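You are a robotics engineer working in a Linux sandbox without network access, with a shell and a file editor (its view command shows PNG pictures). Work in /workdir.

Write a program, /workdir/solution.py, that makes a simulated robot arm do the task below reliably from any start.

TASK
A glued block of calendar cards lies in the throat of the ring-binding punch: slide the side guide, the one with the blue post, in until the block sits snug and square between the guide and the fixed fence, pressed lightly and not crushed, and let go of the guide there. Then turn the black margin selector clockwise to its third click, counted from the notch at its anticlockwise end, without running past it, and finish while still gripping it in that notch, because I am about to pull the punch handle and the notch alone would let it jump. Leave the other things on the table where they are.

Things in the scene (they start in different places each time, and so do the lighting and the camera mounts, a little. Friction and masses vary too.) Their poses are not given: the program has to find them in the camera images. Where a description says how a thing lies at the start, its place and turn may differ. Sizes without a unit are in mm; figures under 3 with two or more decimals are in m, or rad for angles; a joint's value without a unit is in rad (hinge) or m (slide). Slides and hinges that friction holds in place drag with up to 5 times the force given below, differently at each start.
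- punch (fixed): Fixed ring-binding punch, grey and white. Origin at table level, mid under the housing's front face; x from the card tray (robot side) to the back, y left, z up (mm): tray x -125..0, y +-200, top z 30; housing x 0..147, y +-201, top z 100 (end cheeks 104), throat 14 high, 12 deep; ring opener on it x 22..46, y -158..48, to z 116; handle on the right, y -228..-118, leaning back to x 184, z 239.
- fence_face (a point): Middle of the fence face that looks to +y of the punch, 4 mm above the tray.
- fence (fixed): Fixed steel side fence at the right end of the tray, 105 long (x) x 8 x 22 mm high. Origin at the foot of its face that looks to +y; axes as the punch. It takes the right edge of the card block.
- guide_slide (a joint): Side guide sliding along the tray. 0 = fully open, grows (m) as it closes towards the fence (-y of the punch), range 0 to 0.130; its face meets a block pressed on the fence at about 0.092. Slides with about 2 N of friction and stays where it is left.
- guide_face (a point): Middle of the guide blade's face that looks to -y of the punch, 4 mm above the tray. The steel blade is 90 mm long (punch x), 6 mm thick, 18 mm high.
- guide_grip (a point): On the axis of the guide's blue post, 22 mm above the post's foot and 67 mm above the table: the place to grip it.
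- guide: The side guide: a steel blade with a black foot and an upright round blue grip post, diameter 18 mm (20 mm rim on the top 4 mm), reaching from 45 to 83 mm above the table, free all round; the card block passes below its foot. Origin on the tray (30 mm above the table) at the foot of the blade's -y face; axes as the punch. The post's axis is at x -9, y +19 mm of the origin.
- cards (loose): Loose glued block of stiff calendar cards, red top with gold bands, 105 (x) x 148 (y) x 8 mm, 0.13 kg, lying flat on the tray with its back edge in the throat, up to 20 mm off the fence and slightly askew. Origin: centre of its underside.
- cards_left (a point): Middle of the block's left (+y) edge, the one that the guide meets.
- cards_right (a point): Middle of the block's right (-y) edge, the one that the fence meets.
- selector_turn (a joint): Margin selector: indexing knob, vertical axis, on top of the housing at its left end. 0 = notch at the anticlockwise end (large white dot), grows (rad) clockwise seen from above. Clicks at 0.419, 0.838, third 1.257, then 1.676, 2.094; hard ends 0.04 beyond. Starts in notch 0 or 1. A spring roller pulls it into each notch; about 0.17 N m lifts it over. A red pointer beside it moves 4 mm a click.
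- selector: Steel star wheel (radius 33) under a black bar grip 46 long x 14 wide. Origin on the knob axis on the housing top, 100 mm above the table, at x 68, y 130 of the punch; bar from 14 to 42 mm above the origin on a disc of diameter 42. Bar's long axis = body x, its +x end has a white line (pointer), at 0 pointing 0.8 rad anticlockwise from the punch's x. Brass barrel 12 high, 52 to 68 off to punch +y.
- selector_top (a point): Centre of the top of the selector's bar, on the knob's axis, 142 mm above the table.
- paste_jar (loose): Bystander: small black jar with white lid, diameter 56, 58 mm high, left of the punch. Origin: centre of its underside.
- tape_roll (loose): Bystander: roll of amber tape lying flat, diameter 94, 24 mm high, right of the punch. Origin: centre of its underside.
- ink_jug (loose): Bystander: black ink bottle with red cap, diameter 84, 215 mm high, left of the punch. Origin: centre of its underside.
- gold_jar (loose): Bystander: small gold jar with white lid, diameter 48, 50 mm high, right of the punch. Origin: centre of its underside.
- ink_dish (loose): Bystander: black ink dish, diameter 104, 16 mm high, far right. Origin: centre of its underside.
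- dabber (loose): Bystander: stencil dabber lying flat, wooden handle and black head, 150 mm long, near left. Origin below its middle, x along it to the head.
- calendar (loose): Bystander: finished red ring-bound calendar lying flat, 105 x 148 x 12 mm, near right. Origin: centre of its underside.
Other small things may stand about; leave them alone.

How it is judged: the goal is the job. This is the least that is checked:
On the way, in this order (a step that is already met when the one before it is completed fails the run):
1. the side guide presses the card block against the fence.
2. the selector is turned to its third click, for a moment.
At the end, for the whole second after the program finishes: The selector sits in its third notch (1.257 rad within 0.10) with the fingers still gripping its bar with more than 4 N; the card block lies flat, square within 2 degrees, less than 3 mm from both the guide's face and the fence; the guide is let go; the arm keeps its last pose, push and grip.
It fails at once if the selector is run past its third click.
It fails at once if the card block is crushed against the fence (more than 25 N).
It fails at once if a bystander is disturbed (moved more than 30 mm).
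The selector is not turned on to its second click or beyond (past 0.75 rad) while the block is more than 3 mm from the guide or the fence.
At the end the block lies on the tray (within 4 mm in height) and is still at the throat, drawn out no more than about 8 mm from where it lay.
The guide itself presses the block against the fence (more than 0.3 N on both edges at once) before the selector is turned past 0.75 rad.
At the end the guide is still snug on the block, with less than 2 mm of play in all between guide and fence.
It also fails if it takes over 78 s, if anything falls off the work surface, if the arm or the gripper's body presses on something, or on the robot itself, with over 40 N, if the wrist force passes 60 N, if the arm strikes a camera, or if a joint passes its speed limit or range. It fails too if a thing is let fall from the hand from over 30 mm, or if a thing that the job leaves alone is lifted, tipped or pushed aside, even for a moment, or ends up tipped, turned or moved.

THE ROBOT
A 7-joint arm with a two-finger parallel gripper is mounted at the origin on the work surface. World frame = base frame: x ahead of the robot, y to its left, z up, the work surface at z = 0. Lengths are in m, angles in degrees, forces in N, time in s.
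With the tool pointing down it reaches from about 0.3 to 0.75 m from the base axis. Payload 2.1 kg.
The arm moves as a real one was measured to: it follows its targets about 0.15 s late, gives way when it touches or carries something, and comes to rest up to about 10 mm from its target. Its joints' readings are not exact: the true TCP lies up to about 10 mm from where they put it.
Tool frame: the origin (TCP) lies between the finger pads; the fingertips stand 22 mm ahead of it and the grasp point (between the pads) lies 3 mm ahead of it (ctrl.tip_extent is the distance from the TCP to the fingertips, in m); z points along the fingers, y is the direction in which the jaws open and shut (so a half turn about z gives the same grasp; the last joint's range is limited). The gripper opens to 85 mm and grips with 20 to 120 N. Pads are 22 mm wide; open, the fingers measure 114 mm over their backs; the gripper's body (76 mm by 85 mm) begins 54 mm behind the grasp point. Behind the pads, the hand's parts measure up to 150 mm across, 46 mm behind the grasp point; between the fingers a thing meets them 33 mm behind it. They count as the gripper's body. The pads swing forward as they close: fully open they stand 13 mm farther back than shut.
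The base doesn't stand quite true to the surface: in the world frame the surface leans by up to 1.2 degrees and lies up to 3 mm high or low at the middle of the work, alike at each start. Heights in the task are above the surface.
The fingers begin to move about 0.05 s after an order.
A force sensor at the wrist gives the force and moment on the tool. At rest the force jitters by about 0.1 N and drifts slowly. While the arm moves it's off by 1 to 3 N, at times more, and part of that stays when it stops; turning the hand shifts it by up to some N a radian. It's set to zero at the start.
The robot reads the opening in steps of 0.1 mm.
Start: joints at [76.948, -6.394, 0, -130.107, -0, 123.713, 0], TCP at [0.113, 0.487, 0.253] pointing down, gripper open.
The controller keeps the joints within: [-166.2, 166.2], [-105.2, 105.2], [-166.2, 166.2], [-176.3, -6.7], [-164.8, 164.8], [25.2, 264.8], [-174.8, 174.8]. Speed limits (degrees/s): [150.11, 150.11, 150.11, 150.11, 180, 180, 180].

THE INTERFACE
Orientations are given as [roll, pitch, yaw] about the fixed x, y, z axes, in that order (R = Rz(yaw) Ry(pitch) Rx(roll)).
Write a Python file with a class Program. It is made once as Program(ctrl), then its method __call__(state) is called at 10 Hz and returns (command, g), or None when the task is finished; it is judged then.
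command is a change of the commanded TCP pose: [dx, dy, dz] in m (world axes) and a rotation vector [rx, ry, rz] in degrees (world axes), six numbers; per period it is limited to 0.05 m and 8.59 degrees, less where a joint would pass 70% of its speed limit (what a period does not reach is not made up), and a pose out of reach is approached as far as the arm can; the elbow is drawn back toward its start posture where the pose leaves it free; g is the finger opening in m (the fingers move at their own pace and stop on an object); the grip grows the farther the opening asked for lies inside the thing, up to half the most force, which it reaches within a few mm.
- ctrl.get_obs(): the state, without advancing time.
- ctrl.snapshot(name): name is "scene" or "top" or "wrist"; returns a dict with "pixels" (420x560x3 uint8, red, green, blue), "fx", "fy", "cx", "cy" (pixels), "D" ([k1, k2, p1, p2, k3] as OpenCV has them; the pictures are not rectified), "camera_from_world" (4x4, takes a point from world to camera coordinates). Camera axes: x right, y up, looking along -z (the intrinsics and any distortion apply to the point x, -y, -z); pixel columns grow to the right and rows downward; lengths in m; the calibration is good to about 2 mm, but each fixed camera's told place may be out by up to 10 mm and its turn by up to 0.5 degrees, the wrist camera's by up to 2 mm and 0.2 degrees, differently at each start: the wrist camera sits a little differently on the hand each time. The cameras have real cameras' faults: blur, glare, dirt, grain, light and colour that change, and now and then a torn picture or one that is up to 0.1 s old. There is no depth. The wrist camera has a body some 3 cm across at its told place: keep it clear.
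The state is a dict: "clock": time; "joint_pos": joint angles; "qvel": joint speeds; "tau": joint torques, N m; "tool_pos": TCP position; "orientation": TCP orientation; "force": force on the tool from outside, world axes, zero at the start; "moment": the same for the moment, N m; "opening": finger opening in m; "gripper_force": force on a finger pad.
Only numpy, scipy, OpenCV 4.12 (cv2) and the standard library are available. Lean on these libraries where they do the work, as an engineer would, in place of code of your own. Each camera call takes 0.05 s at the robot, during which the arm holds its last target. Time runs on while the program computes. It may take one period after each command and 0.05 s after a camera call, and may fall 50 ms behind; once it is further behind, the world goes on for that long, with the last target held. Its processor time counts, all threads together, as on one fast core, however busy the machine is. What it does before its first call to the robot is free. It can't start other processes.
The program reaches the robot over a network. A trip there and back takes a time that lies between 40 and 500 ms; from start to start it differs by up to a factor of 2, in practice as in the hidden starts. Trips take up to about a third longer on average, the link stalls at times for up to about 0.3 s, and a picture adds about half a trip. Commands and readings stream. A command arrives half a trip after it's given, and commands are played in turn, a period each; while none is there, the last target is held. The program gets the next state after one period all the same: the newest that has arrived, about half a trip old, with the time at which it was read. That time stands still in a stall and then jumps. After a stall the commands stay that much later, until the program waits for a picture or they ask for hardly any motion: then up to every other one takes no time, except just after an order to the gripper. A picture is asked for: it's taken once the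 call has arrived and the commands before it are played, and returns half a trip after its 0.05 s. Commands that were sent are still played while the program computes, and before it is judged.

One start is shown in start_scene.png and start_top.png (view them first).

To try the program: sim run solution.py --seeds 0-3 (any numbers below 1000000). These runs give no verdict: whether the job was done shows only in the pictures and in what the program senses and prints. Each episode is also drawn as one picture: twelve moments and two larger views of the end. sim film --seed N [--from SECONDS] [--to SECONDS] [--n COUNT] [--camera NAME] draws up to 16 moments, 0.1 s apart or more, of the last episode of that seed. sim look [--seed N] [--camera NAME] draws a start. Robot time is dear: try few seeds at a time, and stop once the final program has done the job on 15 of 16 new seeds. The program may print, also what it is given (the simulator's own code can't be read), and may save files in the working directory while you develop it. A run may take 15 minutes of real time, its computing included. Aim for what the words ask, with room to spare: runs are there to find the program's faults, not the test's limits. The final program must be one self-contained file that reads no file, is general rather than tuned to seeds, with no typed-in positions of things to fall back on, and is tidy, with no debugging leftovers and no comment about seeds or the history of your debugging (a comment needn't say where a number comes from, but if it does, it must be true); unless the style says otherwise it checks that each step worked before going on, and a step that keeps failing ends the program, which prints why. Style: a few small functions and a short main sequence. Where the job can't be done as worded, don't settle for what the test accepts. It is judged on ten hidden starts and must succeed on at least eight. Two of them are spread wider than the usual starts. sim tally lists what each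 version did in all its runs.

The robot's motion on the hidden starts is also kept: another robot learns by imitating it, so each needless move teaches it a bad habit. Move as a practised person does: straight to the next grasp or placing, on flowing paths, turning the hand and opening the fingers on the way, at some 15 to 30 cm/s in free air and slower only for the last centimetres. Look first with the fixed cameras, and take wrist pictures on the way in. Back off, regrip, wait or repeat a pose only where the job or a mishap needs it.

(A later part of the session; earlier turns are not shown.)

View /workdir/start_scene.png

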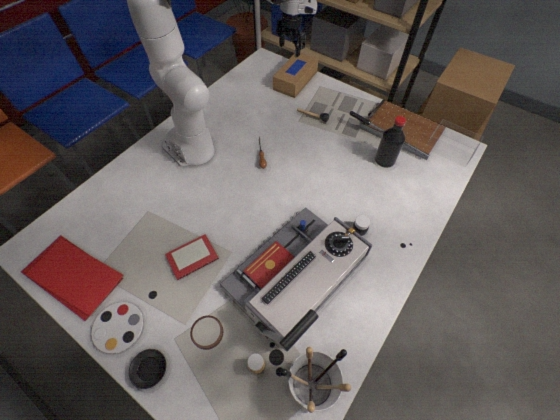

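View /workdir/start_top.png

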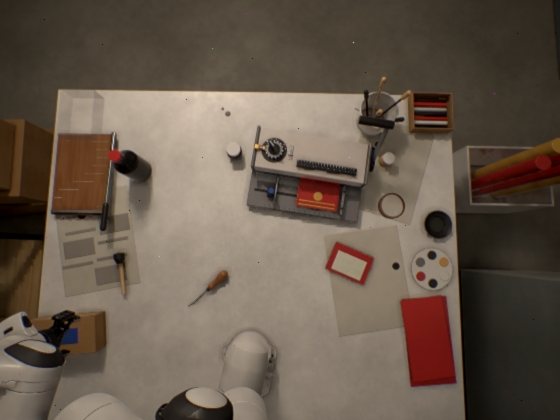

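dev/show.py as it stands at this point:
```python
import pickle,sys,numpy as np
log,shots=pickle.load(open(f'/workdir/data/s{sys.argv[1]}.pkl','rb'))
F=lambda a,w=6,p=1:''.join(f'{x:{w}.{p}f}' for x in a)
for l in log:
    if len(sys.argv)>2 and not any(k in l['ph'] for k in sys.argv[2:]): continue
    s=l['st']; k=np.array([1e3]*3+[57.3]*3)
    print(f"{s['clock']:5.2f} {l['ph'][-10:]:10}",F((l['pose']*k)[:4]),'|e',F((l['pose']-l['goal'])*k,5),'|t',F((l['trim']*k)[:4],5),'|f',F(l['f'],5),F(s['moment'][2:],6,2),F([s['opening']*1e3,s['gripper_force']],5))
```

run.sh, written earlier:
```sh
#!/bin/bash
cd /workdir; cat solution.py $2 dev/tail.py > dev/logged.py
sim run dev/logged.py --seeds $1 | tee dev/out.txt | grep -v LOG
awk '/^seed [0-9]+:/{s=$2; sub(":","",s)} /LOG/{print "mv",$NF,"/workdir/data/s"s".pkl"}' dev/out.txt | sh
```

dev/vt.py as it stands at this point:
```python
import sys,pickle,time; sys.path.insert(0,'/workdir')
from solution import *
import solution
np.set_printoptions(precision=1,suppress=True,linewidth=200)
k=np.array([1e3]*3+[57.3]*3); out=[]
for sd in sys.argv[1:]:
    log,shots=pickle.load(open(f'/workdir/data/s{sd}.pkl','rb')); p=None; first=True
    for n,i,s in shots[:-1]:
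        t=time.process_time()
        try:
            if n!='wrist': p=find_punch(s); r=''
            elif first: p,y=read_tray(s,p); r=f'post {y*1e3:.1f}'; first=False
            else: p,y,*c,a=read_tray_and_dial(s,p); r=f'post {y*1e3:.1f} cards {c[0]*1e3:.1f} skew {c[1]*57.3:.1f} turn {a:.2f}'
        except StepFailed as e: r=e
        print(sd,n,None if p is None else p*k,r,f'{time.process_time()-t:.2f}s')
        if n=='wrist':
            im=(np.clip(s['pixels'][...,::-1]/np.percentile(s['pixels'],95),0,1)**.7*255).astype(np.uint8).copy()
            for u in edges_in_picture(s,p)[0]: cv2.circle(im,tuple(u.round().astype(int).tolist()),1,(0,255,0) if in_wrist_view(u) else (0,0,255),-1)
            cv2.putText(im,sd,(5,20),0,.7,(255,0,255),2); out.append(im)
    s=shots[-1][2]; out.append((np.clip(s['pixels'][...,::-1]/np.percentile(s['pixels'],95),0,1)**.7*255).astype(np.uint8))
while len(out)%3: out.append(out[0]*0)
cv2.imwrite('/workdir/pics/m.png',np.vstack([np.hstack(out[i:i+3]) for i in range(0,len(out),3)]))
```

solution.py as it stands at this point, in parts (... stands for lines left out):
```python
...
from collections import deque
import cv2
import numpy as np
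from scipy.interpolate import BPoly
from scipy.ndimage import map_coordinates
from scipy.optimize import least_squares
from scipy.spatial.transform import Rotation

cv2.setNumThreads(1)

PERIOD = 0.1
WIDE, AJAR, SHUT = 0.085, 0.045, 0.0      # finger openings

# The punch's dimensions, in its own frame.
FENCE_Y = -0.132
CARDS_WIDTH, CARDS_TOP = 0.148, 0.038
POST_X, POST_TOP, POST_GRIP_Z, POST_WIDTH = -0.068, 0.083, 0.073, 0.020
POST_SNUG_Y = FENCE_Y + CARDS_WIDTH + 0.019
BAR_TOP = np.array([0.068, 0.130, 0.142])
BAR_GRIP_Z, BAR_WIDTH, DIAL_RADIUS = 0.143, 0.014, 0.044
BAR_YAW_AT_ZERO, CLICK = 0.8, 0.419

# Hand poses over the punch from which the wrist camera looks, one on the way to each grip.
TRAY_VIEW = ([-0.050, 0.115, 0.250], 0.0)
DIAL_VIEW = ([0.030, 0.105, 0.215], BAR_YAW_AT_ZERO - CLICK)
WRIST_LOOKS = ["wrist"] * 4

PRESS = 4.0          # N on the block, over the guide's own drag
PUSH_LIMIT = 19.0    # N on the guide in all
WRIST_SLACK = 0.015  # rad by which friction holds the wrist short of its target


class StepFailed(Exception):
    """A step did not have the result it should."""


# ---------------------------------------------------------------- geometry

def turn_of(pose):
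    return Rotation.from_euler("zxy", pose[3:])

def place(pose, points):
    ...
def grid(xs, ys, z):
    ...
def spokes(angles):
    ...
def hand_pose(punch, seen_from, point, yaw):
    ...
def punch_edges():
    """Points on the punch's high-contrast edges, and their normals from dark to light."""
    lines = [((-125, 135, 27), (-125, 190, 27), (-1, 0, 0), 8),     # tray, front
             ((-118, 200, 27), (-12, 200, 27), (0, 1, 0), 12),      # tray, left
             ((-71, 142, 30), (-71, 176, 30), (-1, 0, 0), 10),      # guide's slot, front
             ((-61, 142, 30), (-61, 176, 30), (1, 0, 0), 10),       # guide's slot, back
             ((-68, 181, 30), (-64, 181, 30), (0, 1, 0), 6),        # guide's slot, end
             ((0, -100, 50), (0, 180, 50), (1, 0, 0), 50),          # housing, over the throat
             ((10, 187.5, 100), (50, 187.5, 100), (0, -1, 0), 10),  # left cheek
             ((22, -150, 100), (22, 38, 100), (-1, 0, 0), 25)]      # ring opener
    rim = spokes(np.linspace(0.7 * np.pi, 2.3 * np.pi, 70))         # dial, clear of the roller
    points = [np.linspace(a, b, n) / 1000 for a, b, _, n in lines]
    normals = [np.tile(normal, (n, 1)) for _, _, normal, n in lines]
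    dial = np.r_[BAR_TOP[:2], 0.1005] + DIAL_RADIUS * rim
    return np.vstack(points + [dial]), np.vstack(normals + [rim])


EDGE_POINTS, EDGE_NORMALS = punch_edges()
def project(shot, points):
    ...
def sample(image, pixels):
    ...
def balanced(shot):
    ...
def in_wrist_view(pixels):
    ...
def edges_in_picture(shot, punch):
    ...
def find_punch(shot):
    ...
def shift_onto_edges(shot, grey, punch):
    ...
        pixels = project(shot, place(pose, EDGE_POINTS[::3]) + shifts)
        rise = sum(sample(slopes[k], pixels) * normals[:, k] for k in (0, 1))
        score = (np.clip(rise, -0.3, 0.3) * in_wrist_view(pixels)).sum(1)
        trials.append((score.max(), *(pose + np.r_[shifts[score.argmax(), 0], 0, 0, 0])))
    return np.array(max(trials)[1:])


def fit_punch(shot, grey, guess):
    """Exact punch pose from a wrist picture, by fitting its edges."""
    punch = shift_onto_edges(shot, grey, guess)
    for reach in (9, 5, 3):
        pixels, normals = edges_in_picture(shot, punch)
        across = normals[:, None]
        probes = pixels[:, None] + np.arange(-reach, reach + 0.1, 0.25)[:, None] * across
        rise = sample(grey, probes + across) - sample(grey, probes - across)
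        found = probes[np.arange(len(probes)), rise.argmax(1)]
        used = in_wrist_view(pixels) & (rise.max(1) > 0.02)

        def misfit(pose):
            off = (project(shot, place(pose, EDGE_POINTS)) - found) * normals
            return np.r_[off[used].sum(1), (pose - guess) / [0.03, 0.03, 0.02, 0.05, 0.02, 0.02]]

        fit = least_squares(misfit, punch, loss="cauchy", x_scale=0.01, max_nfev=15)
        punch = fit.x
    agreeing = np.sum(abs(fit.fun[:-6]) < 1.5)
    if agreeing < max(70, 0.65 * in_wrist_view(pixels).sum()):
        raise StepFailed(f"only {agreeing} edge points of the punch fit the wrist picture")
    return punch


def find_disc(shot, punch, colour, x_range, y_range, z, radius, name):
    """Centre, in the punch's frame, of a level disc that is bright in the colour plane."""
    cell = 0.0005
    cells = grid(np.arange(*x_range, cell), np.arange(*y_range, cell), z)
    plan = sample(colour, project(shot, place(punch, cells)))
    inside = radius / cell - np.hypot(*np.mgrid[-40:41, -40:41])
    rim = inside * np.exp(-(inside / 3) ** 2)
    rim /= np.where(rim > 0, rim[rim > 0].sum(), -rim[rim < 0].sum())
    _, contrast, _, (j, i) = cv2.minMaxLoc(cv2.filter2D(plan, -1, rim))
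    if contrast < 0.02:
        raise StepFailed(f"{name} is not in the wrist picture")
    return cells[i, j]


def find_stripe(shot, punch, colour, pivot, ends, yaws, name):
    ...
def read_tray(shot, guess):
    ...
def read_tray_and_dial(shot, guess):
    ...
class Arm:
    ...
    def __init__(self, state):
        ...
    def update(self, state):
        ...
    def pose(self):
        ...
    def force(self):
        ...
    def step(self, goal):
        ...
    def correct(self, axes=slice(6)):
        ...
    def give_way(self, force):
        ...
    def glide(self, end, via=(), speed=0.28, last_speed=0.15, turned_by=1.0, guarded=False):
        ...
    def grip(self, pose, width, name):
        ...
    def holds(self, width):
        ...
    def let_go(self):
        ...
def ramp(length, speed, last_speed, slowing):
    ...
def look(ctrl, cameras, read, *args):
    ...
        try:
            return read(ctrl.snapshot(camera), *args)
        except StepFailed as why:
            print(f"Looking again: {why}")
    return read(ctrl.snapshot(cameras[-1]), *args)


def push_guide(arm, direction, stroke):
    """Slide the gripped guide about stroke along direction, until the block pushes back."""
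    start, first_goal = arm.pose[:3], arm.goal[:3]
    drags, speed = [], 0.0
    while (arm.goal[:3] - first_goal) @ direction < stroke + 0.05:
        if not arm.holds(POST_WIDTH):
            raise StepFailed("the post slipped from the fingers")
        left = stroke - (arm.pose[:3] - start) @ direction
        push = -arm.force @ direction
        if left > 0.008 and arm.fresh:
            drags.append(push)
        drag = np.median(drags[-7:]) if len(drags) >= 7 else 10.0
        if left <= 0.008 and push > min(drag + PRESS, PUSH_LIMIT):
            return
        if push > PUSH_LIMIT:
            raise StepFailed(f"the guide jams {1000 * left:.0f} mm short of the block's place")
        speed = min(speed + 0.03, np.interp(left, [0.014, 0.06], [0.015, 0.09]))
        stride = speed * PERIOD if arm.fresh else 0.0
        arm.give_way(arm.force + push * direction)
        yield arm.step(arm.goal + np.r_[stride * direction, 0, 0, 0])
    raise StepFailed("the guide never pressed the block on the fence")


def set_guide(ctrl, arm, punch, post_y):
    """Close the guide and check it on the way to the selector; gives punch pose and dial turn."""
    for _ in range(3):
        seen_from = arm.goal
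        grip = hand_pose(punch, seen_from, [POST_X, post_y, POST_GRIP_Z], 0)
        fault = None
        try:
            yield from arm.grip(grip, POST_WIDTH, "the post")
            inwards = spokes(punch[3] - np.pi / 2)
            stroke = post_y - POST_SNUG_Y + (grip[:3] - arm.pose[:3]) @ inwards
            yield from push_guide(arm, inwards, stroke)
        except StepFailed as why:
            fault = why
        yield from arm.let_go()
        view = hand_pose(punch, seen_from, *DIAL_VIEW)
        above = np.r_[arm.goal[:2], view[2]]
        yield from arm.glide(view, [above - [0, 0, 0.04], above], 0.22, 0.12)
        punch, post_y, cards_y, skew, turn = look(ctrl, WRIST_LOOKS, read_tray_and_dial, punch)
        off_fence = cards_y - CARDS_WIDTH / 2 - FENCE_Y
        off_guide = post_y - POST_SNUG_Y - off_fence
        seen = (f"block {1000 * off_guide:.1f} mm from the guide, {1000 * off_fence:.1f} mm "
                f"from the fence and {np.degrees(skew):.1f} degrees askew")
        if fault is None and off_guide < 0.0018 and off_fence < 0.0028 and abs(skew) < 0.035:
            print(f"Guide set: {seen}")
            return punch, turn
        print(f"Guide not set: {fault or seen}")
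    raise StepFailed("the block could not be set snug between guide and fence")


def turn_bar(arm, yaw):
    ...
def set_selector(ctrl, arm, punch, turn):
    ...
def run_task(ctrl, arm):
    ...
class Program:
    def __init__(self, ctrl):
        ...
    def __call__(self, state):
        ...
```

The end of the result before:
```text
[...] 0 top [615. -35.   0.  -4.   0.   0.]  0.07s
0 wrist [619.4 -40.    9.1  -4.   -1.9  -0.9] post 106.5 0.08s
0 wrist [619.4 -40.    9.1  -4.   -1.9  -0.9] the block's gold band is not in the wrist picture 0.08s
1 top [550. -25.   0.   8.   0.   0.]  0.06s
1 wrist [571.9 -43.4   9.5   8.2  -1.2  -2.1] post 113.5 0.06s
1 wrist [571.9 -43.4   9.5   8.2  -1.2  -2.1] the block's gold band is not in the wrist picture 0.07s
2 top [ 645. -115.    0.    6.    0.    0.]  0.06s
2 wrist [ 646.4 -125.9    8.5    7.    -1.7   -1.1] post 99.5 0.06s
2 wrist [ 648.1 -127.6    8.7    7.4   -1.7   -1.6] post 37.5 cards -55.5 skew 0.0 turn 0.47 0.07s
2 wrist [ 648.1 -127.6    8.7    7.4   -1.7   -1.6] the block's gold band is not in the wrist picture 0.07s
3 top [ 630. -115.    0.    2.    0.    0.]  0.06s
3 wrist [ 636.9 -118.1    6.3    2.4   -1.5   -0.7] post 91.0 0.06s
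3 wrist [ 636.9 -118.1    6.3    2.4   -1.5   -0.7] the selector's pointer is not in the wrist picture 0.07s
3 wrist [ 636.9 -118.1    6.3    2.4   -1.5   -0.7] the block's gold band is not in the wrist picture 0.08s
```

```bash
cd /workdir; sed -i 's/FENCE_Y = -0.132/FENCE_Y = -0.130/' solution.py; python3 - <<'E'
import pickle
from solution import *
for sd in range(4):
    log,shots=pickle.load(open(f'data/s{sd}.pkl','rb')); p=find_punch(shots[0][2]); r=[]
    for _,_,s in shots[1:-1]: p,y=read_tray(s,p); r.append(round(y*1e3,1))
    print(sd,*r)
E
mkdir -p data/old; cp data/s?.pkl data/old; dev/run.sh 4,5,12,21; python3 dev/vt.py 4 5 12 21; for s in 4 5 12 21; do python3 dev/show.py $s | grep -B4 -A4 let_go; echo; done
```

View /workdir/pics/m.png

```text
0 106.5 37.0
1 113.5 37.5
2 99.5 37.5 37.0
3 91.0 91.0 37.5
seed 4: ran (15.42 s)
  peaks (forces smoothed over 0.04 s; joint_speed as a share of its limit): {'wrist_N': 16.56, 'joint_speed': 0.31}
  printed:
    Guide set: block -0.5 mm from the guide, 0.0 mm from the fence and 0.3 degrees askew
    Selector turned from notch 1 to notch 3 and held with 63 N
seed 5: ran (15.41 s)
  peaks (forces smoothed over 0.04 s; joint_speed as a share of its limit): {'wrist_N': 13.01, 'joint_speed': 0.28}
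  printed:
    Guide set: block 1.5 mm from the guide, -0.5 mm from the fence and -0.1 degrees askew
    Selector turned from notch 1 to notch 3 and held with 62 N
seed 12: ran (15.24 s)
  peaks (forces smoothed over 0.04 s; joint_speed as a share of its limit): {'wrist_N': 18.61, 'joint_speed': 0.28}
  printed:
    Guide set: block 1.5 mm from the guide, -1.5 mm from the fence and -0.2 degrees askew
    Selector turned from notch 0 to notch 3 and held with 63 N
seed 21: ran (23.22 s, 0.07 s of it while the program computed)
  peaks (forces smoothed over 0.04 s; joint_speed as a share of its limit): {'wrist_N': 26.41, 'joint_speed': 0.28}
  printed:
    Looking again: only 90 edge points of the punch fit the wrist picture
    Looking again: only 87 edge points of the punch fit the wrist picture
    Guide not set: the guide jams 20 mm short of the block's place
    Guide set: block -1.0 mm from the guide, 0.0 mm from the fence and 0.6 degrees askew
    Selector turned from notch 1 to notch 3 and held with 59 N
seed 4 drawn, picture: /workdir/pics/film_12_4.png
seed 5 drawn, picture: /workdir/pics/film_12_5.png
seed 12 drawn, picture: /workdir/pics/film_12_12.png
seed 21 drawn, picture: /workdir/pics/film_12_21.png
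4 run
4 top [595.  35.   0. -10.   0.   0.]  0.06s
4 wrist [615.2  29.9   3.3 -10.2  -1.1  -0.2] post 97.0 0.06s
4 wrist [615.1  26.9   5.2 -10.   -1.5  -1.6] post 36.5 cards -56.0 skew 0.3 turn 0.45 0.08s
5 top [ 490. -120.    0.  -10.    0.    0.]  0.06s
5 wrist [ 502.9 -124.9    4.4   -8.6   -1.1   -2.1] post 123.5 0.06s
5 wrist [ 501.6 -127.     3.6   -8.5   -0.9   -1.9] post 38.0 cards -56.5 skew -0.1 turn 0.41 0.07s
12 top [525. -10.   0.   8.   0.   0.]  0.05s
12 wrist [539.5 -26.6   4.1  10.1   0.3  -1.8] post 84.5 0.06s
12 wrist [537.6 -29.4   5.1   9.7  -0.6  -1.7] post 37.0 cards -57.5 skew -0.2 turn 0.01 0.07s
21 top [590. -35.   0.  -6.   0.   0.]  0.06s
21 wrist [590. -35.   0.  -6.   0.   0.] only 90 edge points of the punch fit the wrist picture 0.06s
21 wrist [590. -35.   0.  -6.   0.   0.] only 87 edge points of the punch fit the wrist picture 0.05s
21 wrist [603.3 -43.4  -0.7  -1.3   3.6  -5.2] post 119.5 0.07s
21 wrist [590.1 -49.8   5.2  -5.   -1.2  -2.7] post 36.0 cards -58.0 skew 0.5 turn 0.45 0.09s
21 wrist [589.5 -50.5   8.1  -5.1  -1.8  -2.5] post 36.0 cards -56.0 skew 0.6 turn 0.49 0.09s
 6.67 push_guide  562.3 114.2  76.1 -10.5 |e  12.2 52.9  2.3 -0.3  1.5 -0.1 |t   3.7  4.1  6.7  0.5 |f  -2.4  8.3  2.2   0.01  16.6 62.4
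 6.77 push_guide  560.5 104.9  76.0 -10.5 |e  10.9 46.5  2.2 -0.3  1.5 -0.1 |t   3.4  4.1  6.7  0.5 |f  -2.1  8.8  1.1   0.01  16.6 62.4
 6.84 push_guide  559.2  98.5  76.0 -10.5 |e  10.0 41.8  2.2 -0.3  1.6 -0.1 |t   3.2  4.1  6.7  0.5 |f  -1.5  8.8  1.3  -0.00  16.6 62.4
 6.96 push_guide  557.4  89.0  76.0 -10.5 |e   8.5 33.9  2.2 -0.3  1.6 -0.2 |t   3.1  4.1  6.7  0.5 |f  -0.8  8.4  1.3  -0.01  16.6 62.5
 7.07 ide/let_go  556.0  82.0  76.0 -10.5 |e   4.7 13.2  4.9 -0.3  1.7 -0.3 |t   3.1  4.1  6.7  0.5 |f   0.0 21.8 -2.3  -0.19  16.5 61.9
 7.17 ide/let_go  556.0  82.3  76.0 -10.4 |e   4.7 13.5  4.9 -0.2  1.9 -0.5 |t   3.1  4.1  6.7  0.5 |f   0.4 12.5  1.6  -0.08  16.6 63.9
 7.26 ide/let_go  556.0  82.2  76.1 -10.4 |e   4.6 13.4  4.9 -0.2  2.0 -0.6 |t   3.1  4.1  6.7  0.5 |f   1.7 14.5 -0.7  -0.11  16.6 63.9
 7.36 ide/let_go  556.0  82.1  76.1 -10.4 |e   4.6 13.3  4.9 -0.2  2.1 -0.7 |t   3.1  4.1  6.7  0.5 |f   2.1 15.9 -1.0  -0.12  16.6 64.2
 7.47 ide/let_go  555.9  82.4  76.1 -10.3 |e   4.6 13.6  4.9 -0.2  2.2 -0.8 |t   3.1  4.1  6.7  0.5 |f   1.9 10.9  0.3  -0.09  16.6 65.0
 7.57 uide/glide  555.3  82.0  75.5 -10.3 |e   3.9 13.2  2.9 -0.3  2.1 -0.7 |t   2.4  1.7  6.4  0.5 |f  -0.1  1.1  1.8   0.00  26.1  0.5
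 7.66 uide/glide  554.9  77.7  74.8 -10.6 |e   3.6  8.9 -2.0 -0.9  2.0 -0.6 |t   1.7  0.1  5.9  0.6 |f  -0.0  0.1  0.6  -0.01  39.9  0.0
 7.76 uide/glide  555.0  73.9  74.5 -10.8 |e   3.6  5.1-10.9 -2.0  1.9 -0.6 |t   1.1 -0.8  5.9  0.7 |f   0.3 -1.0  0.4  -0.01  54.8  0.0
 7.83 uide/glide  555.1  73.2  74.5 -10.8 |e   3.6  4.4-23.7 -3.1  1.9 -0.6 |t   0.4 -1.6  5.9  0.8 |f   0.3 -0.6  0.2  -0.02  65.7  0.0

 6.91 push_guide  433.6 -68.1  76.6  -8.5 |e   2.8 13.9  2.9  0.0  0.4  0.1 |t   1.3  0.3  8.1  0.3 |f  -1.1  5.7  0.4   0.02  16.5 61.1
 7.00 push_guide  433.2 -70.5  76.6  -8.5 |e   2.6 13.0  2.9  0.0  0.4  0.1 |t   1.3  0.3  8.1  0.3 |f  -0.8  5.7  0.4   0.01  16.5 61.1
 7.12 push_guide  433.0 -71.1  76.6  -8.5 |e   2.6 13.8  2.9  0.1  0.5  0.1 |t   1.3  0.3  8.1  0.3 |f   0.6  6.3 -1.6   0.04  16.5 60.9
 7.20 push_guide  433.0 -71.2  76.6  -8.4 |e   2.8 15.3  2.9  0.1  0.5  0.1 |t   1.3  0.3  8.1  0.3 |f   0.6  8.3 -0.8   0.04  16.5 61.0
 7.32 ide/let_go  433.0 -71.3  76.6  -8.4 |e   1.9  6.2  6.0  0.2  0.5  0.1 |t   1.3  0.3  8.1  0.3 |f   0.6  9.4 -0.2   0.05  16.5 61.1
 7.42 ide/let_go  433.0 -71.3  76.6  -8.4 |e   1.9  6.2  6.0  0.2  0.6  0.1 |t   1.3  0.3  8.1  0.3 |f   0.6 10.4 -0.4   0.05  16.5 61.1
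 7.52 ide/let_go  433.0 -71.4  76.6  -8.3 |e   1.9  6.1  6.0  0.2  0.6  0.1 |t   1.3  0.3  8.1  0.3 |f   0.8 11.6 -0.4   0.05  16.5 61.2
 7.60 ide/let_go  433.0 -71.1  76.6  -8.3 |e   1.9  6.4  6.0  0.3  0.7  0.1 |t   1.3  0.3  8.1  0.3 |f   0.8  5.7 -1.7   0.03  17.1 39.8
 7.71 uide/glide  432.1 -73.4  76.3  -8.6 |e   1.0  4.1  4.3 -0.2  0.7  0.1 |t   1.1 -0.5  7.6  0.3 |f   0.0 -0.9  0.1  -0.02  32.3  0.0
 7.81 uide/glide  431.5 -76.7  76.3  -8.9 |e   0.4  0.8  0.0 -0.9  0.7  0.1 |t   1.1 -0.6  7.1  0.4 |f  -0.2 -0.8  0.3  -0.02  47.2  0.0
 7.92 uide/glide  431.4 -77.3  76.2  -9.0 |e   0.3  0.2 -8.4 -1.8  0.7  0.1 |t   1.0 -0.7  7.1  0.5 |f   0.1 -0.8 -0.0  -0.02  63.2  0.0
 8.00 uide/glide  431.5 -76.6  76.2  -8.9 |e   0.4  0.9-21.1 -2.9  0.7  0.1 |t   0.9 -0.8  7.1  0.5 |f   0.2 -0.3 -0.1  -0.02  74.7  0.0

 6.34 push_guide  456.9  16.3  79.0  10.2 |e  -3.1 30.7  3.6  0.2  0.7 -0.6 |t   5.3  0.6  4.5  0.4 |f   2.9 10.2 -8.2   0.16  16.5 58.6
 6.44 push_guide  457.9  10.1  79.1  10.3 |e  -2.5 25.9  3.6  0.2  0.7 -0.6 |t   5.6  0.6  3.6  0.4 |f   2.0  9.8 -7.5   0.16  16.5 58.6
 6.53 push_guide  458.5   5.6  79.1  10.3 |e  -2.1 22.9  3.6  0.2  0.7 -0.7 |t   5.7  0.6  3.0  0.4 |f   0.9 10.0 -5.9   0.15  16.5 58.7
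 6.63 push_guide  459.0   3.2  79.1  10.4 |e  -1.9 22.0  3.6  0.3  0.7 -0.7 |t   5.7  0.6  3.0  0.4 |f  -1.8  7.1 -1.5   0.12  16.5 60.0
 6.72 ide/let_go  459.0   3.0  79.0  10.5 |e   2.7  9.1  3.2  0.4  0.8 -0.7 |t   5.7  0.6  3.0  0.4 |f  -3.8 13.8  3.0   0.16  16.5 60.1
 6.83 ide/let_go  459.0   3.0  79.0  10.5 |e   2.7  9.0  3.2  0.4  0.8 -0.7 |t   5.7  0.6  3.0  0.4 |f  -5.3 14.2  5.4   0.16  16.5 60.5
 6.94 ide/let_go  459.1   2.9  78.9  10.5 |e   2.8  9.0  3.2  0.5  0.9 -0.7 |t   5.7  0.6  3.0  0.4 |f  -6.6 15.3  7.4   0.18  16.5 60.9
 7.03 ide/let_go  459.1   3.1  78.9  10.6 |e   2.8  9.2  3.1  0.5  0.9 -0.7 |t   5.7  0.6  3.0  0.4 |f  -7.0 10.1  8.5   0.13  16.5 61.4
 7.14 uide/glide  458.9   1.7  78.8  10.4 |e   2.6  7.8  1.6  0.2  0.9 -0.7 |t   5.7 -0.8  2.4  0.4 |f  -0.4  0.0  0.4   0.01  28.6  0.0
 7.22 uide/glide  458.9  -2.0  78.8   9.9 |e   2.6  4.1 -2.6 -0.7  0.9 -0.7 |t   5.7 -1.5  2.1  0.4 |f  -0.6 -0.6  0.8   0.02  39.9  0.0
 7.30 uide/glide  458.9  -4.8  78.7   9.6 |e   2.6  1.3-11.0 -1.8  0.9 -0.7 |t   5.3 -1.8  2.1  0.5 |f  -0.4 -1.3  0.3   0.02  52.2  0.0
 7.44 uide/glide  458.9  -4.5  78.7   9.6 |e   2.5  1.5-23.6 -3.0  1.0 -0.7 |t   4.8 -2.1  2.1  0.6 |f  -0.0 -0.7  0.4   0.02  72.6  0.0

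 7.98 push_guide  509.3   0.1  80.4  -1.2 |e  -3.6 28.3  3.2  0.1  0.3 -0.4 |t   0.9 -1.0  9.8  0.3 |f   0.9 18.7 -4.8   0.86  16.2 58.2
 8.08 push_guide  509.3   0.1  80.4  -0.8 |e  -3.6 30.9  3.1  0.5  0.4 -0.4 |t   0.9 -1.0  9.7  0.3 |f  -0.2 12.3 -2.5   0.56  16.2 60.5
 8.17 push_guide  509.3  -0.1  80.4  -0.6 |e  -3.6 33.2  3.1  0.7  0.5 -0.4 |t   0.9 -1.0  9.7  0.3 |f  -0.2 16.1 -1.2   0.63  16.2 60.8
 8.28 push_guide  509.3  -0.4  80.4  -0.4 |e  -3.5 35.5  3.2  0.9  0.5 -0.4 |t   0.9 -1.0  9.7  0.3 |f  -0.2 18.8 -1.2   0.69  16.2 61.2
 8.38 ide/let_go  509.3  -0.5  80.4  -0.2 |e  -0.8 13.6  7.1  1.1  0.6 -0.4 |t   0.9 -1.0  9.7  0.3 |f  -0.4 20.6 -0.8   0.72  16.2 61.6
 8.49 ide/let_go  509.3  -0.7  80.4  -0.1 |e  -0.8 13.4  7.1  1.2  0.7 -0.4 |t   0.9 -1.0  9.7  0.3 |f  -0.8 22.5 -0.4   0.79  16.2 62.1
 8.59 ide/let_go  509.3  -0.8  80.4  -0.0 |e  -0.8 13.3  7.1  1.3  0.8 -0.4 |t   0.9 -1.0  9.7  0.3 |f  -0.8 24.0 -0.3   0.83  16.2 62.6
 8.66 ide/let_go  509.3  -0.9  80.4   0.0 |e  -0.8 13.2  7.1  1.3  0.9 -0.4 |t   0.9 -1.0  9.7  0.3 |f  -0.5 25.2 -0.6   0.85  16.2 62.9
 8.79 uide/glide  509.0   0.0  80.1   0.1 |e  -1.1 14.1  5.4  1.3  1.0 -0.4 |t   1.1 -3.5  9.1  0.1 |f   4.0  2.4 -2.5   0.07  21.0  0.5
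 8.89 uide/glide  509.6  -6.3  80.4  -0.6 |e  -0.5  7.8  1.5  0.2  0.8 -0.6 |t   1.2 -4.9  8.5 -0.0 |f   3.5 -1.5 -0.9  -0.01  35.7  0.0
 8.98 uide/glide  509.5 -12.8  80.4  -1.3 |e  -0.6  1.3 -6.8 -1.3  0.8 -0.7 |t   1.3 -5.1  8.3 -0.0 |f   3.8 -1.4 -0.8  -0.02  49.4  0.0
 9.09 uide/glide  509.4 -14.7  80.4  -1.5 |e  -0.8 -0.6-19.4 -2.8  0.8 -0.7 |t   1.4 -5.0  8.3  0.0 |f   3.7 -0.9 -0.9  -0.02  65.2  0.0
--
14.48 push_guide  517.4   1.1  79.6  -4.8 |e   3.6 21.1  2.1  0.3 -0.0 -1.4 |t   1.9 -1.1  6.8 -0.2 |f  -1.0 10.2  1.8   0.25  16.4 61.7
14.57 push_guide  517.4   1.0  79.7  -4.8 |e   3.7 22.5  2.1  0.2 -0.0 -1.4 |t   1.8 -1.1  6.8 -0.2 |f  -0.8 11.2  1.4   0.28  16.4 61.7
14.63 push_guide  517.4   1.0  79.7  -4.8 |e   3.8 24.0  2.1  0.2 -0.0 -1.4 |t   1.8 -1.1  6.8 -0.2 |f  -0.4 12.0  1.0   0.29  16.4 61.7
14.78 push_guide  517.4   0.9  79.7  -4.8 |e   3.9 25.4  2.1  0.2 -0.0 -1.4 |t   1.8 -1.1  6.8 -0.2 |f  -0.1 14.0  0.6   0.32  16.4 61.8
14.88 ide/let_go  517.3   0.8  79.7  -4.8 |e   2.7  9.5  4.9  0.2 -0.0 -1.4 |t   1.8 -1.1  6.8 -0.2 |f  -0.0 15.3  0.5   0.34  16.4 61.9
14.97 ide/let_go  517.3   0.7  79.7  -4.8 |e   2.7  9.4  4.9  0.2 -0.0 -1.4 |t   1.8 -1.1  6.8 -0.2 |f  -0.0 16.4  0.4   0.38  16.4 61.9
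15.06 ide/let_go  517.3   0.7  79.7  -4.8 |e   2.7  9.4  4.9  0.2 -0.0 -1.4 |t   1.8 -1.1  6.8 -0.2 |f   0.1 17.4  0.5   0.40  16.4 62.0
15.18 ide/let_go  517.3   0.7  79.7  -4.8 |e   2.6  9.4  4.9  0.2 -0.0 -1.4 |t   1.8 -1.1  6.8 -0.2 |f   0.1 16.8 -0.0   0.39  16.4 61.9
15.28 uide/glide  517.1   0.9  79.5  -4.8 |e   2.4  9.6  3.3  0.1 -0.0 -1.4 |t   1.4 -2.8  6.4 -0.2 |f   0.5  1.5 -0.5   0.00  21.2  0.0
15.35 uide/glide  516.7  -2.0  79.2  -5.0 |e   2.0  6.7 -1.2 -0.5 -0.1 -1.3 |t   1.0 -4.0  6.1 -0.2 |f   0.1  0.5 -0.3   0.01  31.0  0.0
15.47 uide/glide  516.3  -7.5  79.1  -5.4 |e   1.6  1.2 -9.8 -1.8 -0.2 -1.3 |t   0.7 -4.2  6.1 -0.1 |f   0.6 -0.5  0.1  -0.00  49.7  0.0
15.57 uide/glide  516.3  -8.0  79.1  -5.5 |e   1.6  0.6-22.4 -3.0 -0.2 -1.3 |t   0.4 -4.3  6.1 -0.0 |f   0.4  0.6 -0.0  -0.00  63.1  0.0
```

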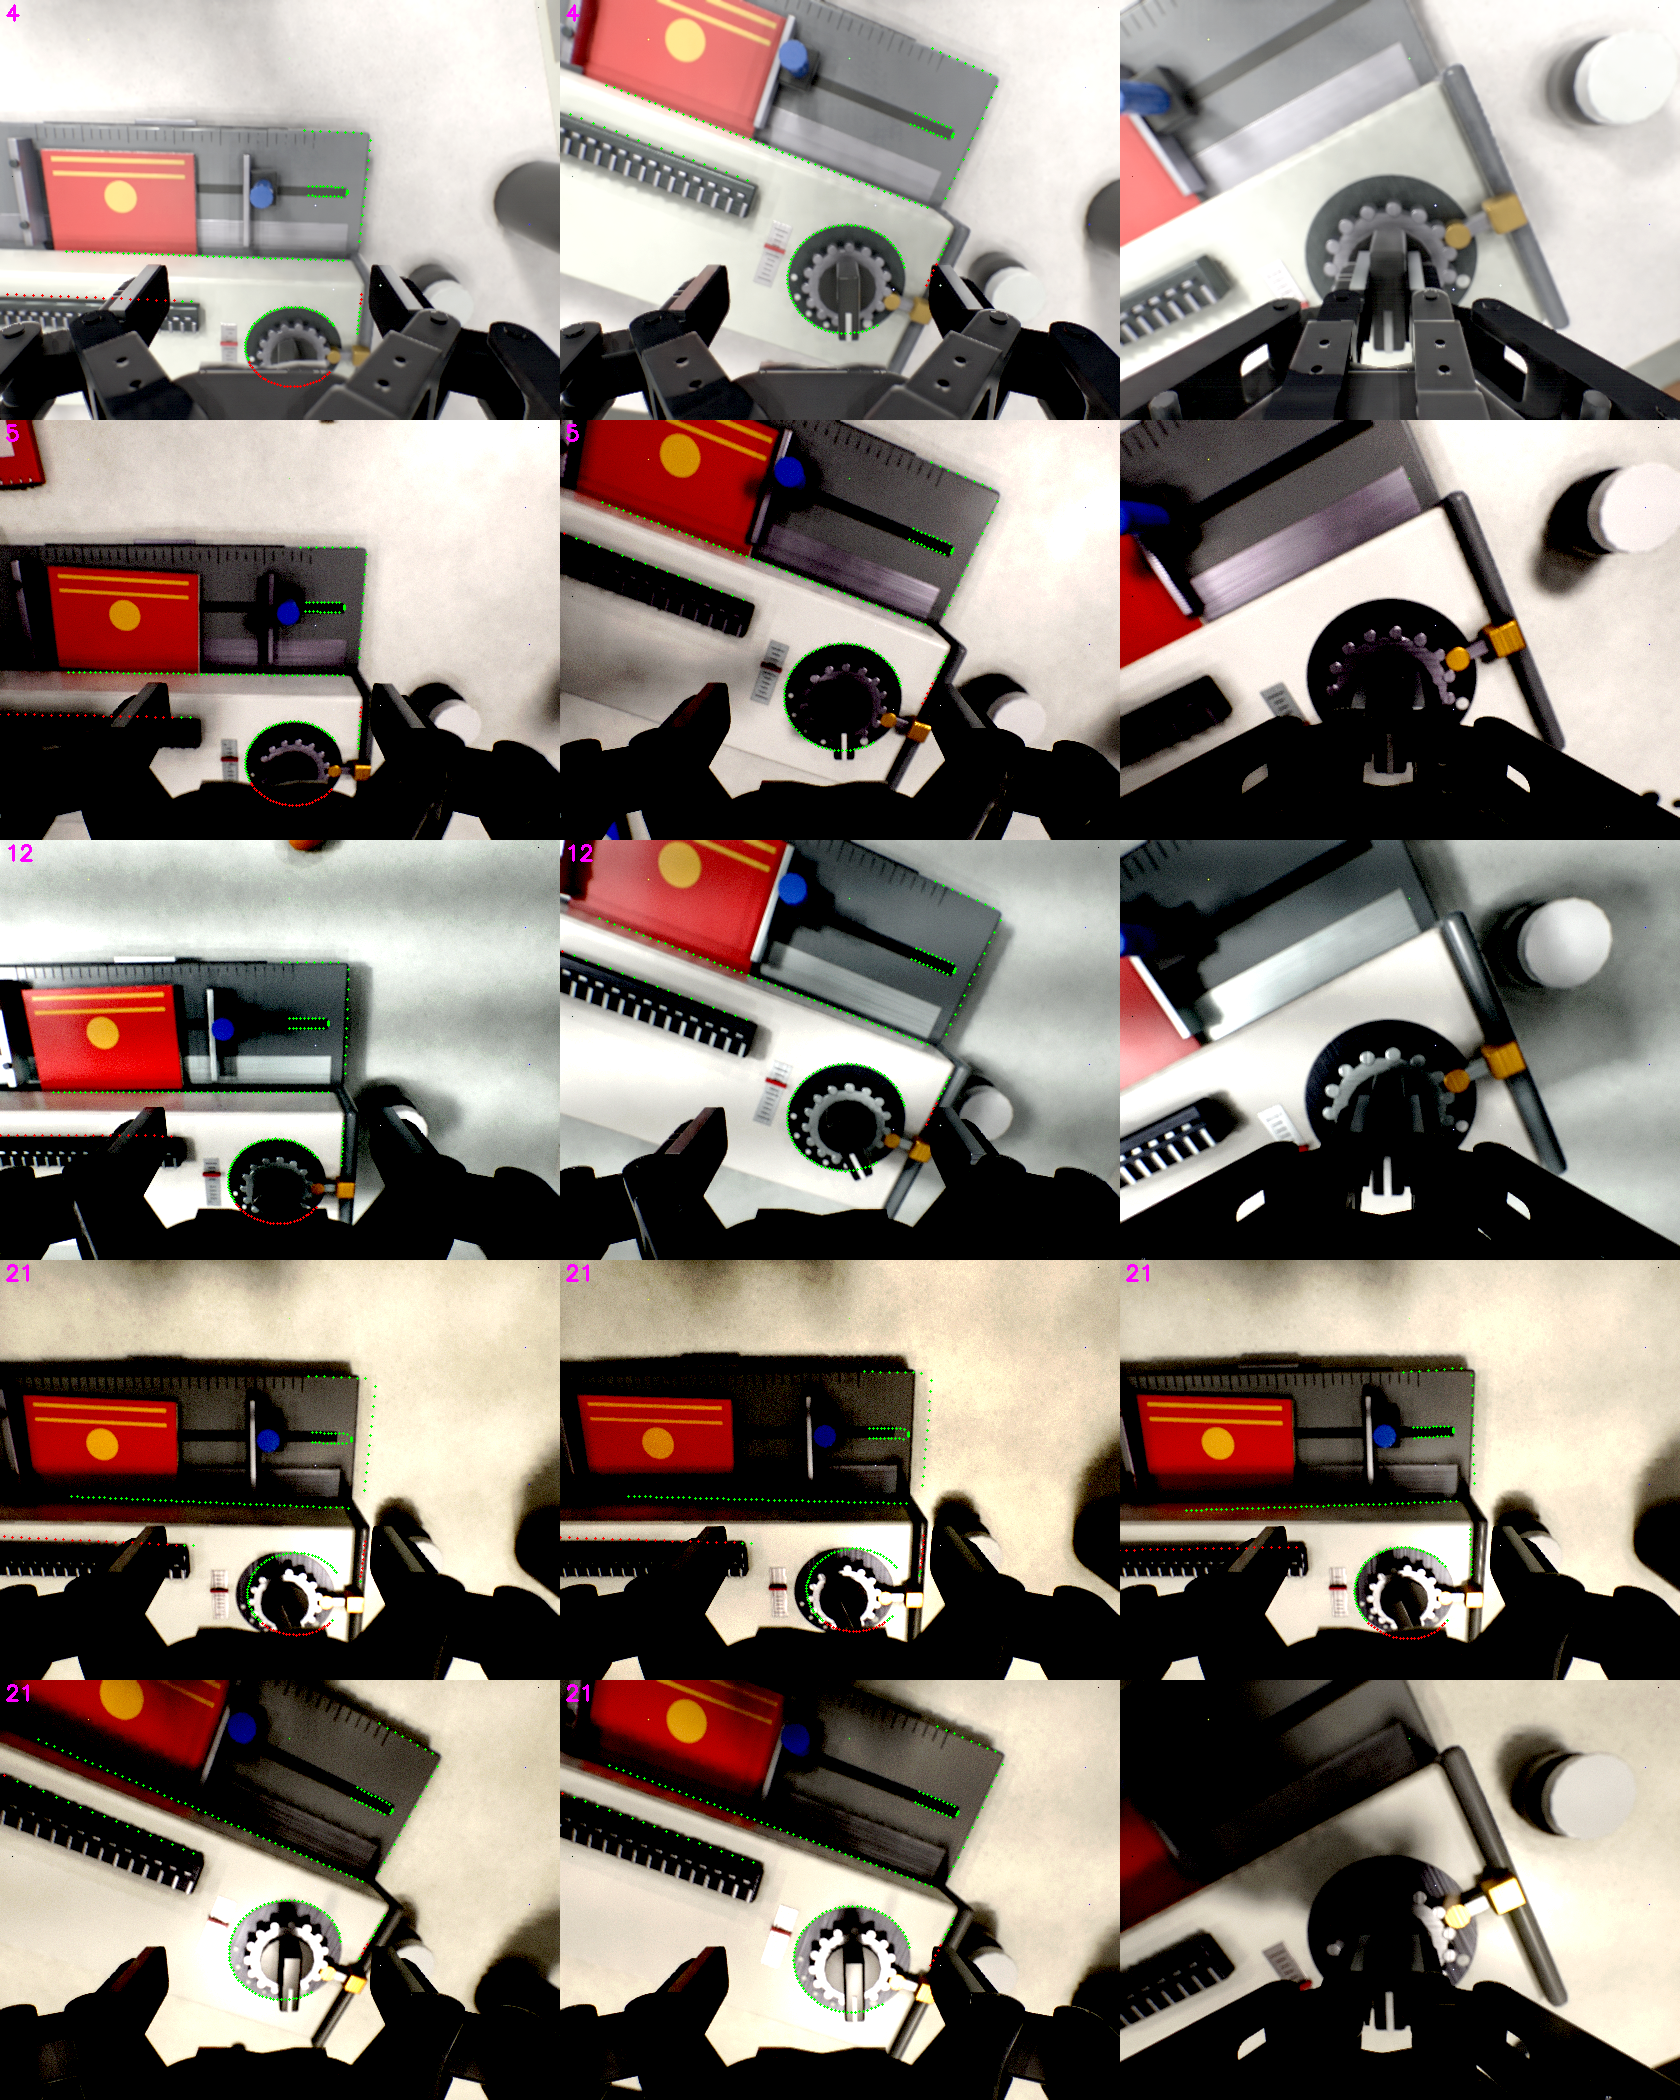

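```bash
cd /workdir; cp data/s*.pkl data/old/; python3 - <<'E'
s=open('solution.py').read()
def rep(a,b):
    global s
    assert s.count(a)==1,a
    s=s.replace(a,b)
def between(a,b,new):
    global s
    i=s.index(a); j=s.index(b,i); s=s[:i]+new+s[j:]
between('def push_guide','def set_guide','''def push_guide(arm, direction, stroke):
    """Slide the gripped guide along direction until the block stops it, after about stroke."""
    start, before = arm.goal[:3], arm.pose[:3]
    drags, speed, left = [], 0.0, stroke
    while left > -0.05:
        if not arm.holds(POST_WIDTH):
            raise StepFailed("the post slipped from the fingers")
        if not arm.fresh:
            yield arm.step(arm.goal)
            continue
        push = -arm.force @ direction
        moved, before = (arm.pose[:3] - before) @ direction, arm.pose[:3]
        drag = np.median(drags[-7:]) if len(drags) >= 3 else MOST_DRAG
        if moved > 0.0008:
            drags.append(push)
        elif push > min(drag + PRESS, PUSH_LIMIT):
            return
        left = stroke - (arm.goal[:3] - start) @ direction
        spring = np.clip(push, 0, max(drag, 0)) / ARM_STIFFNESS
        speed = min(speed + 0.03, np.interp(left + spring, [0.004, 0.03], [0.014, 0.09]))
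        stride = speed * PERIOD if push < PUSH_LIMIT else 0.0
        arm.give_way(arm.force + push * direction)
        yield arm.step(arm.goal + np.r_[stride * direction, 0, 0, 0])
    raise StepFailed("the guide never pressed the block on the fence")


''')
between('PRESS = 4.0','\n\nclass StepFailed','''PRESS = 4.0            # N on the block, over the guide's own drag
MOST_DRAG = 10.0       # N
PUSH_LIMIT = 16.0      # N on the guide in all
ARM_STIFFNESS = 750.0  # N/m, sideways at the fingers
WRIST_SLACK = 0.02     # rad by which friction holds the wrist short of its target
''')
rep("[-0.050, 0.115, 0.250], 0.0)","[-0.050, 0.105, 0.250], 0.35)")
rep('''             ((10, 187.5''','''             ((0, -100, 98), (0, 180, 98), (1, 0, 0), 20),          # housing, top front
             ((10, 187.5''')
between('def fit_punch','def find_disc','''def fit_punch(shot, grey, guess):
    """Exact punch pose from a wrist picture, by fitting its edges."""
    tray = sample(grey, project(shot, place(guess, grid([-0.095, -0.085], [0.15, 0.16, 0.17], 0.03))))
    grey = grey ** float(np.log(0.5) / np.log(np.clip(np.median(tray), 0.15, 0.5)))
    punch = shift_onto_edges(shot, grey, guess)
    for reach in (9, 6, 4, 4):
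        pixels, normals = edges_in_picture(shot, punch)
        across = normals[:, None]
        probes = pixels[:, None] + np.arange(-reach, reach + 0.1, 0.25)[:, None] * across
        strips = probes + np.multiply.outer([-3, 0, 3], across[..., ::-1] * [1, -1])
        rise = (sample(grey, strips + across) - sample(grey, strips - across)).mean(0)
        found = probes[np.arange(len(probes)), rise.argmax(1)]
        weight = in_wrist_view(pixels) * np.interp(rise.max(1), [0.02, 0.08], [0, 1])

        def offsets(pose):
            return ((project(shot, place(pose, EDGE_POINTS)) - found) * normals).sum(1)

        def misfit(pose):
            return np.r_[np.sqrt(weight) * np.arctan(offsets(pose)), (pose - guess) / POSE_DOUBT]

        punch = least_squares(misfit, punch, x_scale=0.01, max_nfev=15).x
    agreeing = weight @ (abs(offsets(punch)) < 1.2)
    fit_punch.dbg = (round(agreeing), round(agreeing / weight.sum(), 2))
    if agreeing < max(70, 0.6 * weight.sum()) or np.abs(punch - guess)[3:].max() > 0.08:
        raise StepFailed("the punch's edges do not fit the wrist picture")
    return punch


''')
rep('WRIST_LOOKS = ["wrist"] * 4\n','WRIST_LOOKS = ["wrist"] * 4\nPOSE_DOUBT = np.array([0.02, 0.02, 0.01, 0.02, 0.012, 0.012])  # of the guess that a fit starts from\n')
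open('solution.py','w').write(s)
E
cat > dev/off.py <<'E'
import sys,pickle,glob,time; sys.path.insert(0,'/workdir')
from solution import *
F=lambda a:''.join(f'{x:7.1f}' for x in a); k=np.array([1e3]*3+[57.3]*3)
for f in sys.argv[1:]:
    log,shots=pickle.load(open(f,'rb')); p=p0=find_punch(shots[0][2])
    for n,i,s in shots[1:-1]:
        first=i==shots[1][1]; t=time.process_time()
        try:
            p,y=read_tray(s,p0 if first else p); r=F([y*1e3])
            if not first:
                R,G,B=balanced(s)
                m=find_disc(s,p,G-B,(-.09,-.03),(-.085,-.01),CARDS_TOP,.016,'')
                xs=np.arange(.05,.085,.00025); pr=sample(R-G,project(s,place(p,grid(xs,np.arange(.066,.076,.001),.103)))).mean(1); pr-=np.median(pr)
                r+=' gaps'+F([(y-m[1])*1e3-93,m[1]*1e3+56])+' red'+F([xs[pr>.6*pr.max()].mean()*1e3,pr.max()*100])
        except StepFailed as e: r=e
        print(f[-7:-4],int(first),F(p*k),*getattr(fit_punch,'dbg',[]),r,f'{time.process_time()-t:.2f}')
E
python3 dev/off.py data/old/s*.pkl
```

```text
/s0 1   620.5  -39.2    6.4   -3.7   -1.1   -0.7 141 0.9   107.0 0.13
/s0 0   620.9  -41.3    8.0   -3.6   -1.5   -1.5 184 0.88    37.0 gaps   -0.0    0.0 red   57.6   35.7 0.11
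/s1 1   571.9  -43.1    4.4    8.5   -1.1    0.7 88 0.72   114.0 0.12
/s1 0   572.1  -46.0    7.9    7.9   -2.0   -1.4 169 0.82    37.0 gaps   -1.0    1.0 red   61.5   33.5 0.11
s12 1   537.1  -27.9    5.0    9.5   -0.9   -0.5 142 0.9    83.5 0.09
s12 0   536.9  -30.4    6.4    9.5   -1.4   -1.5 188 0.95    36.5 gaps   -0.0   -0.5 red   57.6   68.3 0.11
/s2 1   647.6 -125.0    4.1    7.2   -1.1   -0.5 132 0.85    99.5 0.11
/s2 0   648.2 -127.4    8.4    7.3   -1.6   -1.6 185 0.89    37.5 gaps   -0.0    0.5 red   61.6   40.1 0.10
/s2 0   648.0 -127.0    8.7    7.3   -1.7   -1.7 172 0.84    37.0 gaps   -0.5    0.5 red   61.9   40.7 0.10
s21 1   593.1  -48.0    5.3   -4.1   -0.9   -1.6 93 0.7   115.0 0.09
s21 1   591.6  -48.6    7.6   -4.4   -1.4   -1.4 99 0.91   114.5 0.09
s21 1   591.6  -48.6    7.6   -4.4   -1.4   -1.4 91 0.6 the punch's edges do not fit the wrist picture 0.10
s21 0   590.2  -50.5    6.0   -4.4   -1.3   -1.8 140 0.77    37.0 gaps    0.5   -0.5 red   61.6   34.7 0.10
s21 0   590.5  -50.6    7.4   -4.5   -1.5   -1.9 146 0.8    37.0 gaps   -0.5    0.5 red   61.6   38.1 0.10
/s3 1   637.6 -117.3    2.8    2.8   -0.9    0.3 104 0.82    91.5 0.09
/s3 1   637.5 -117.7    4.2    2.8   -0.8   -0.0 114 0.83    91.5 0.10
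/s3 0   637.8 -120.7    9.4    2.8   -1.7   -1.7 163 0.78    37.5 gaps   -0.0    0.5 red   61.9   45.0 0.12
/s4 1   615.5   30.3    2.8  -10.1   -0.8   -0.3 139 0.93    97.0 0.08
/s4 0   614.9   26.9    5.1  -10.0   -1.6   -1.4 194 0.99    36.5 gaps   -0.5    0.0 red   61.8   39.3 0.11
/s5 1   501.2 -125.1    1.7   -9.0   -1.2    0.4 125 0.78   123.0 0.10
/s5 0   500.4 -127.4    4.6   -8.8   -1.6   -1.1 185 0.92    37.0 gaps   -0.5    0.5 red   63.0    9.7 0.11
```

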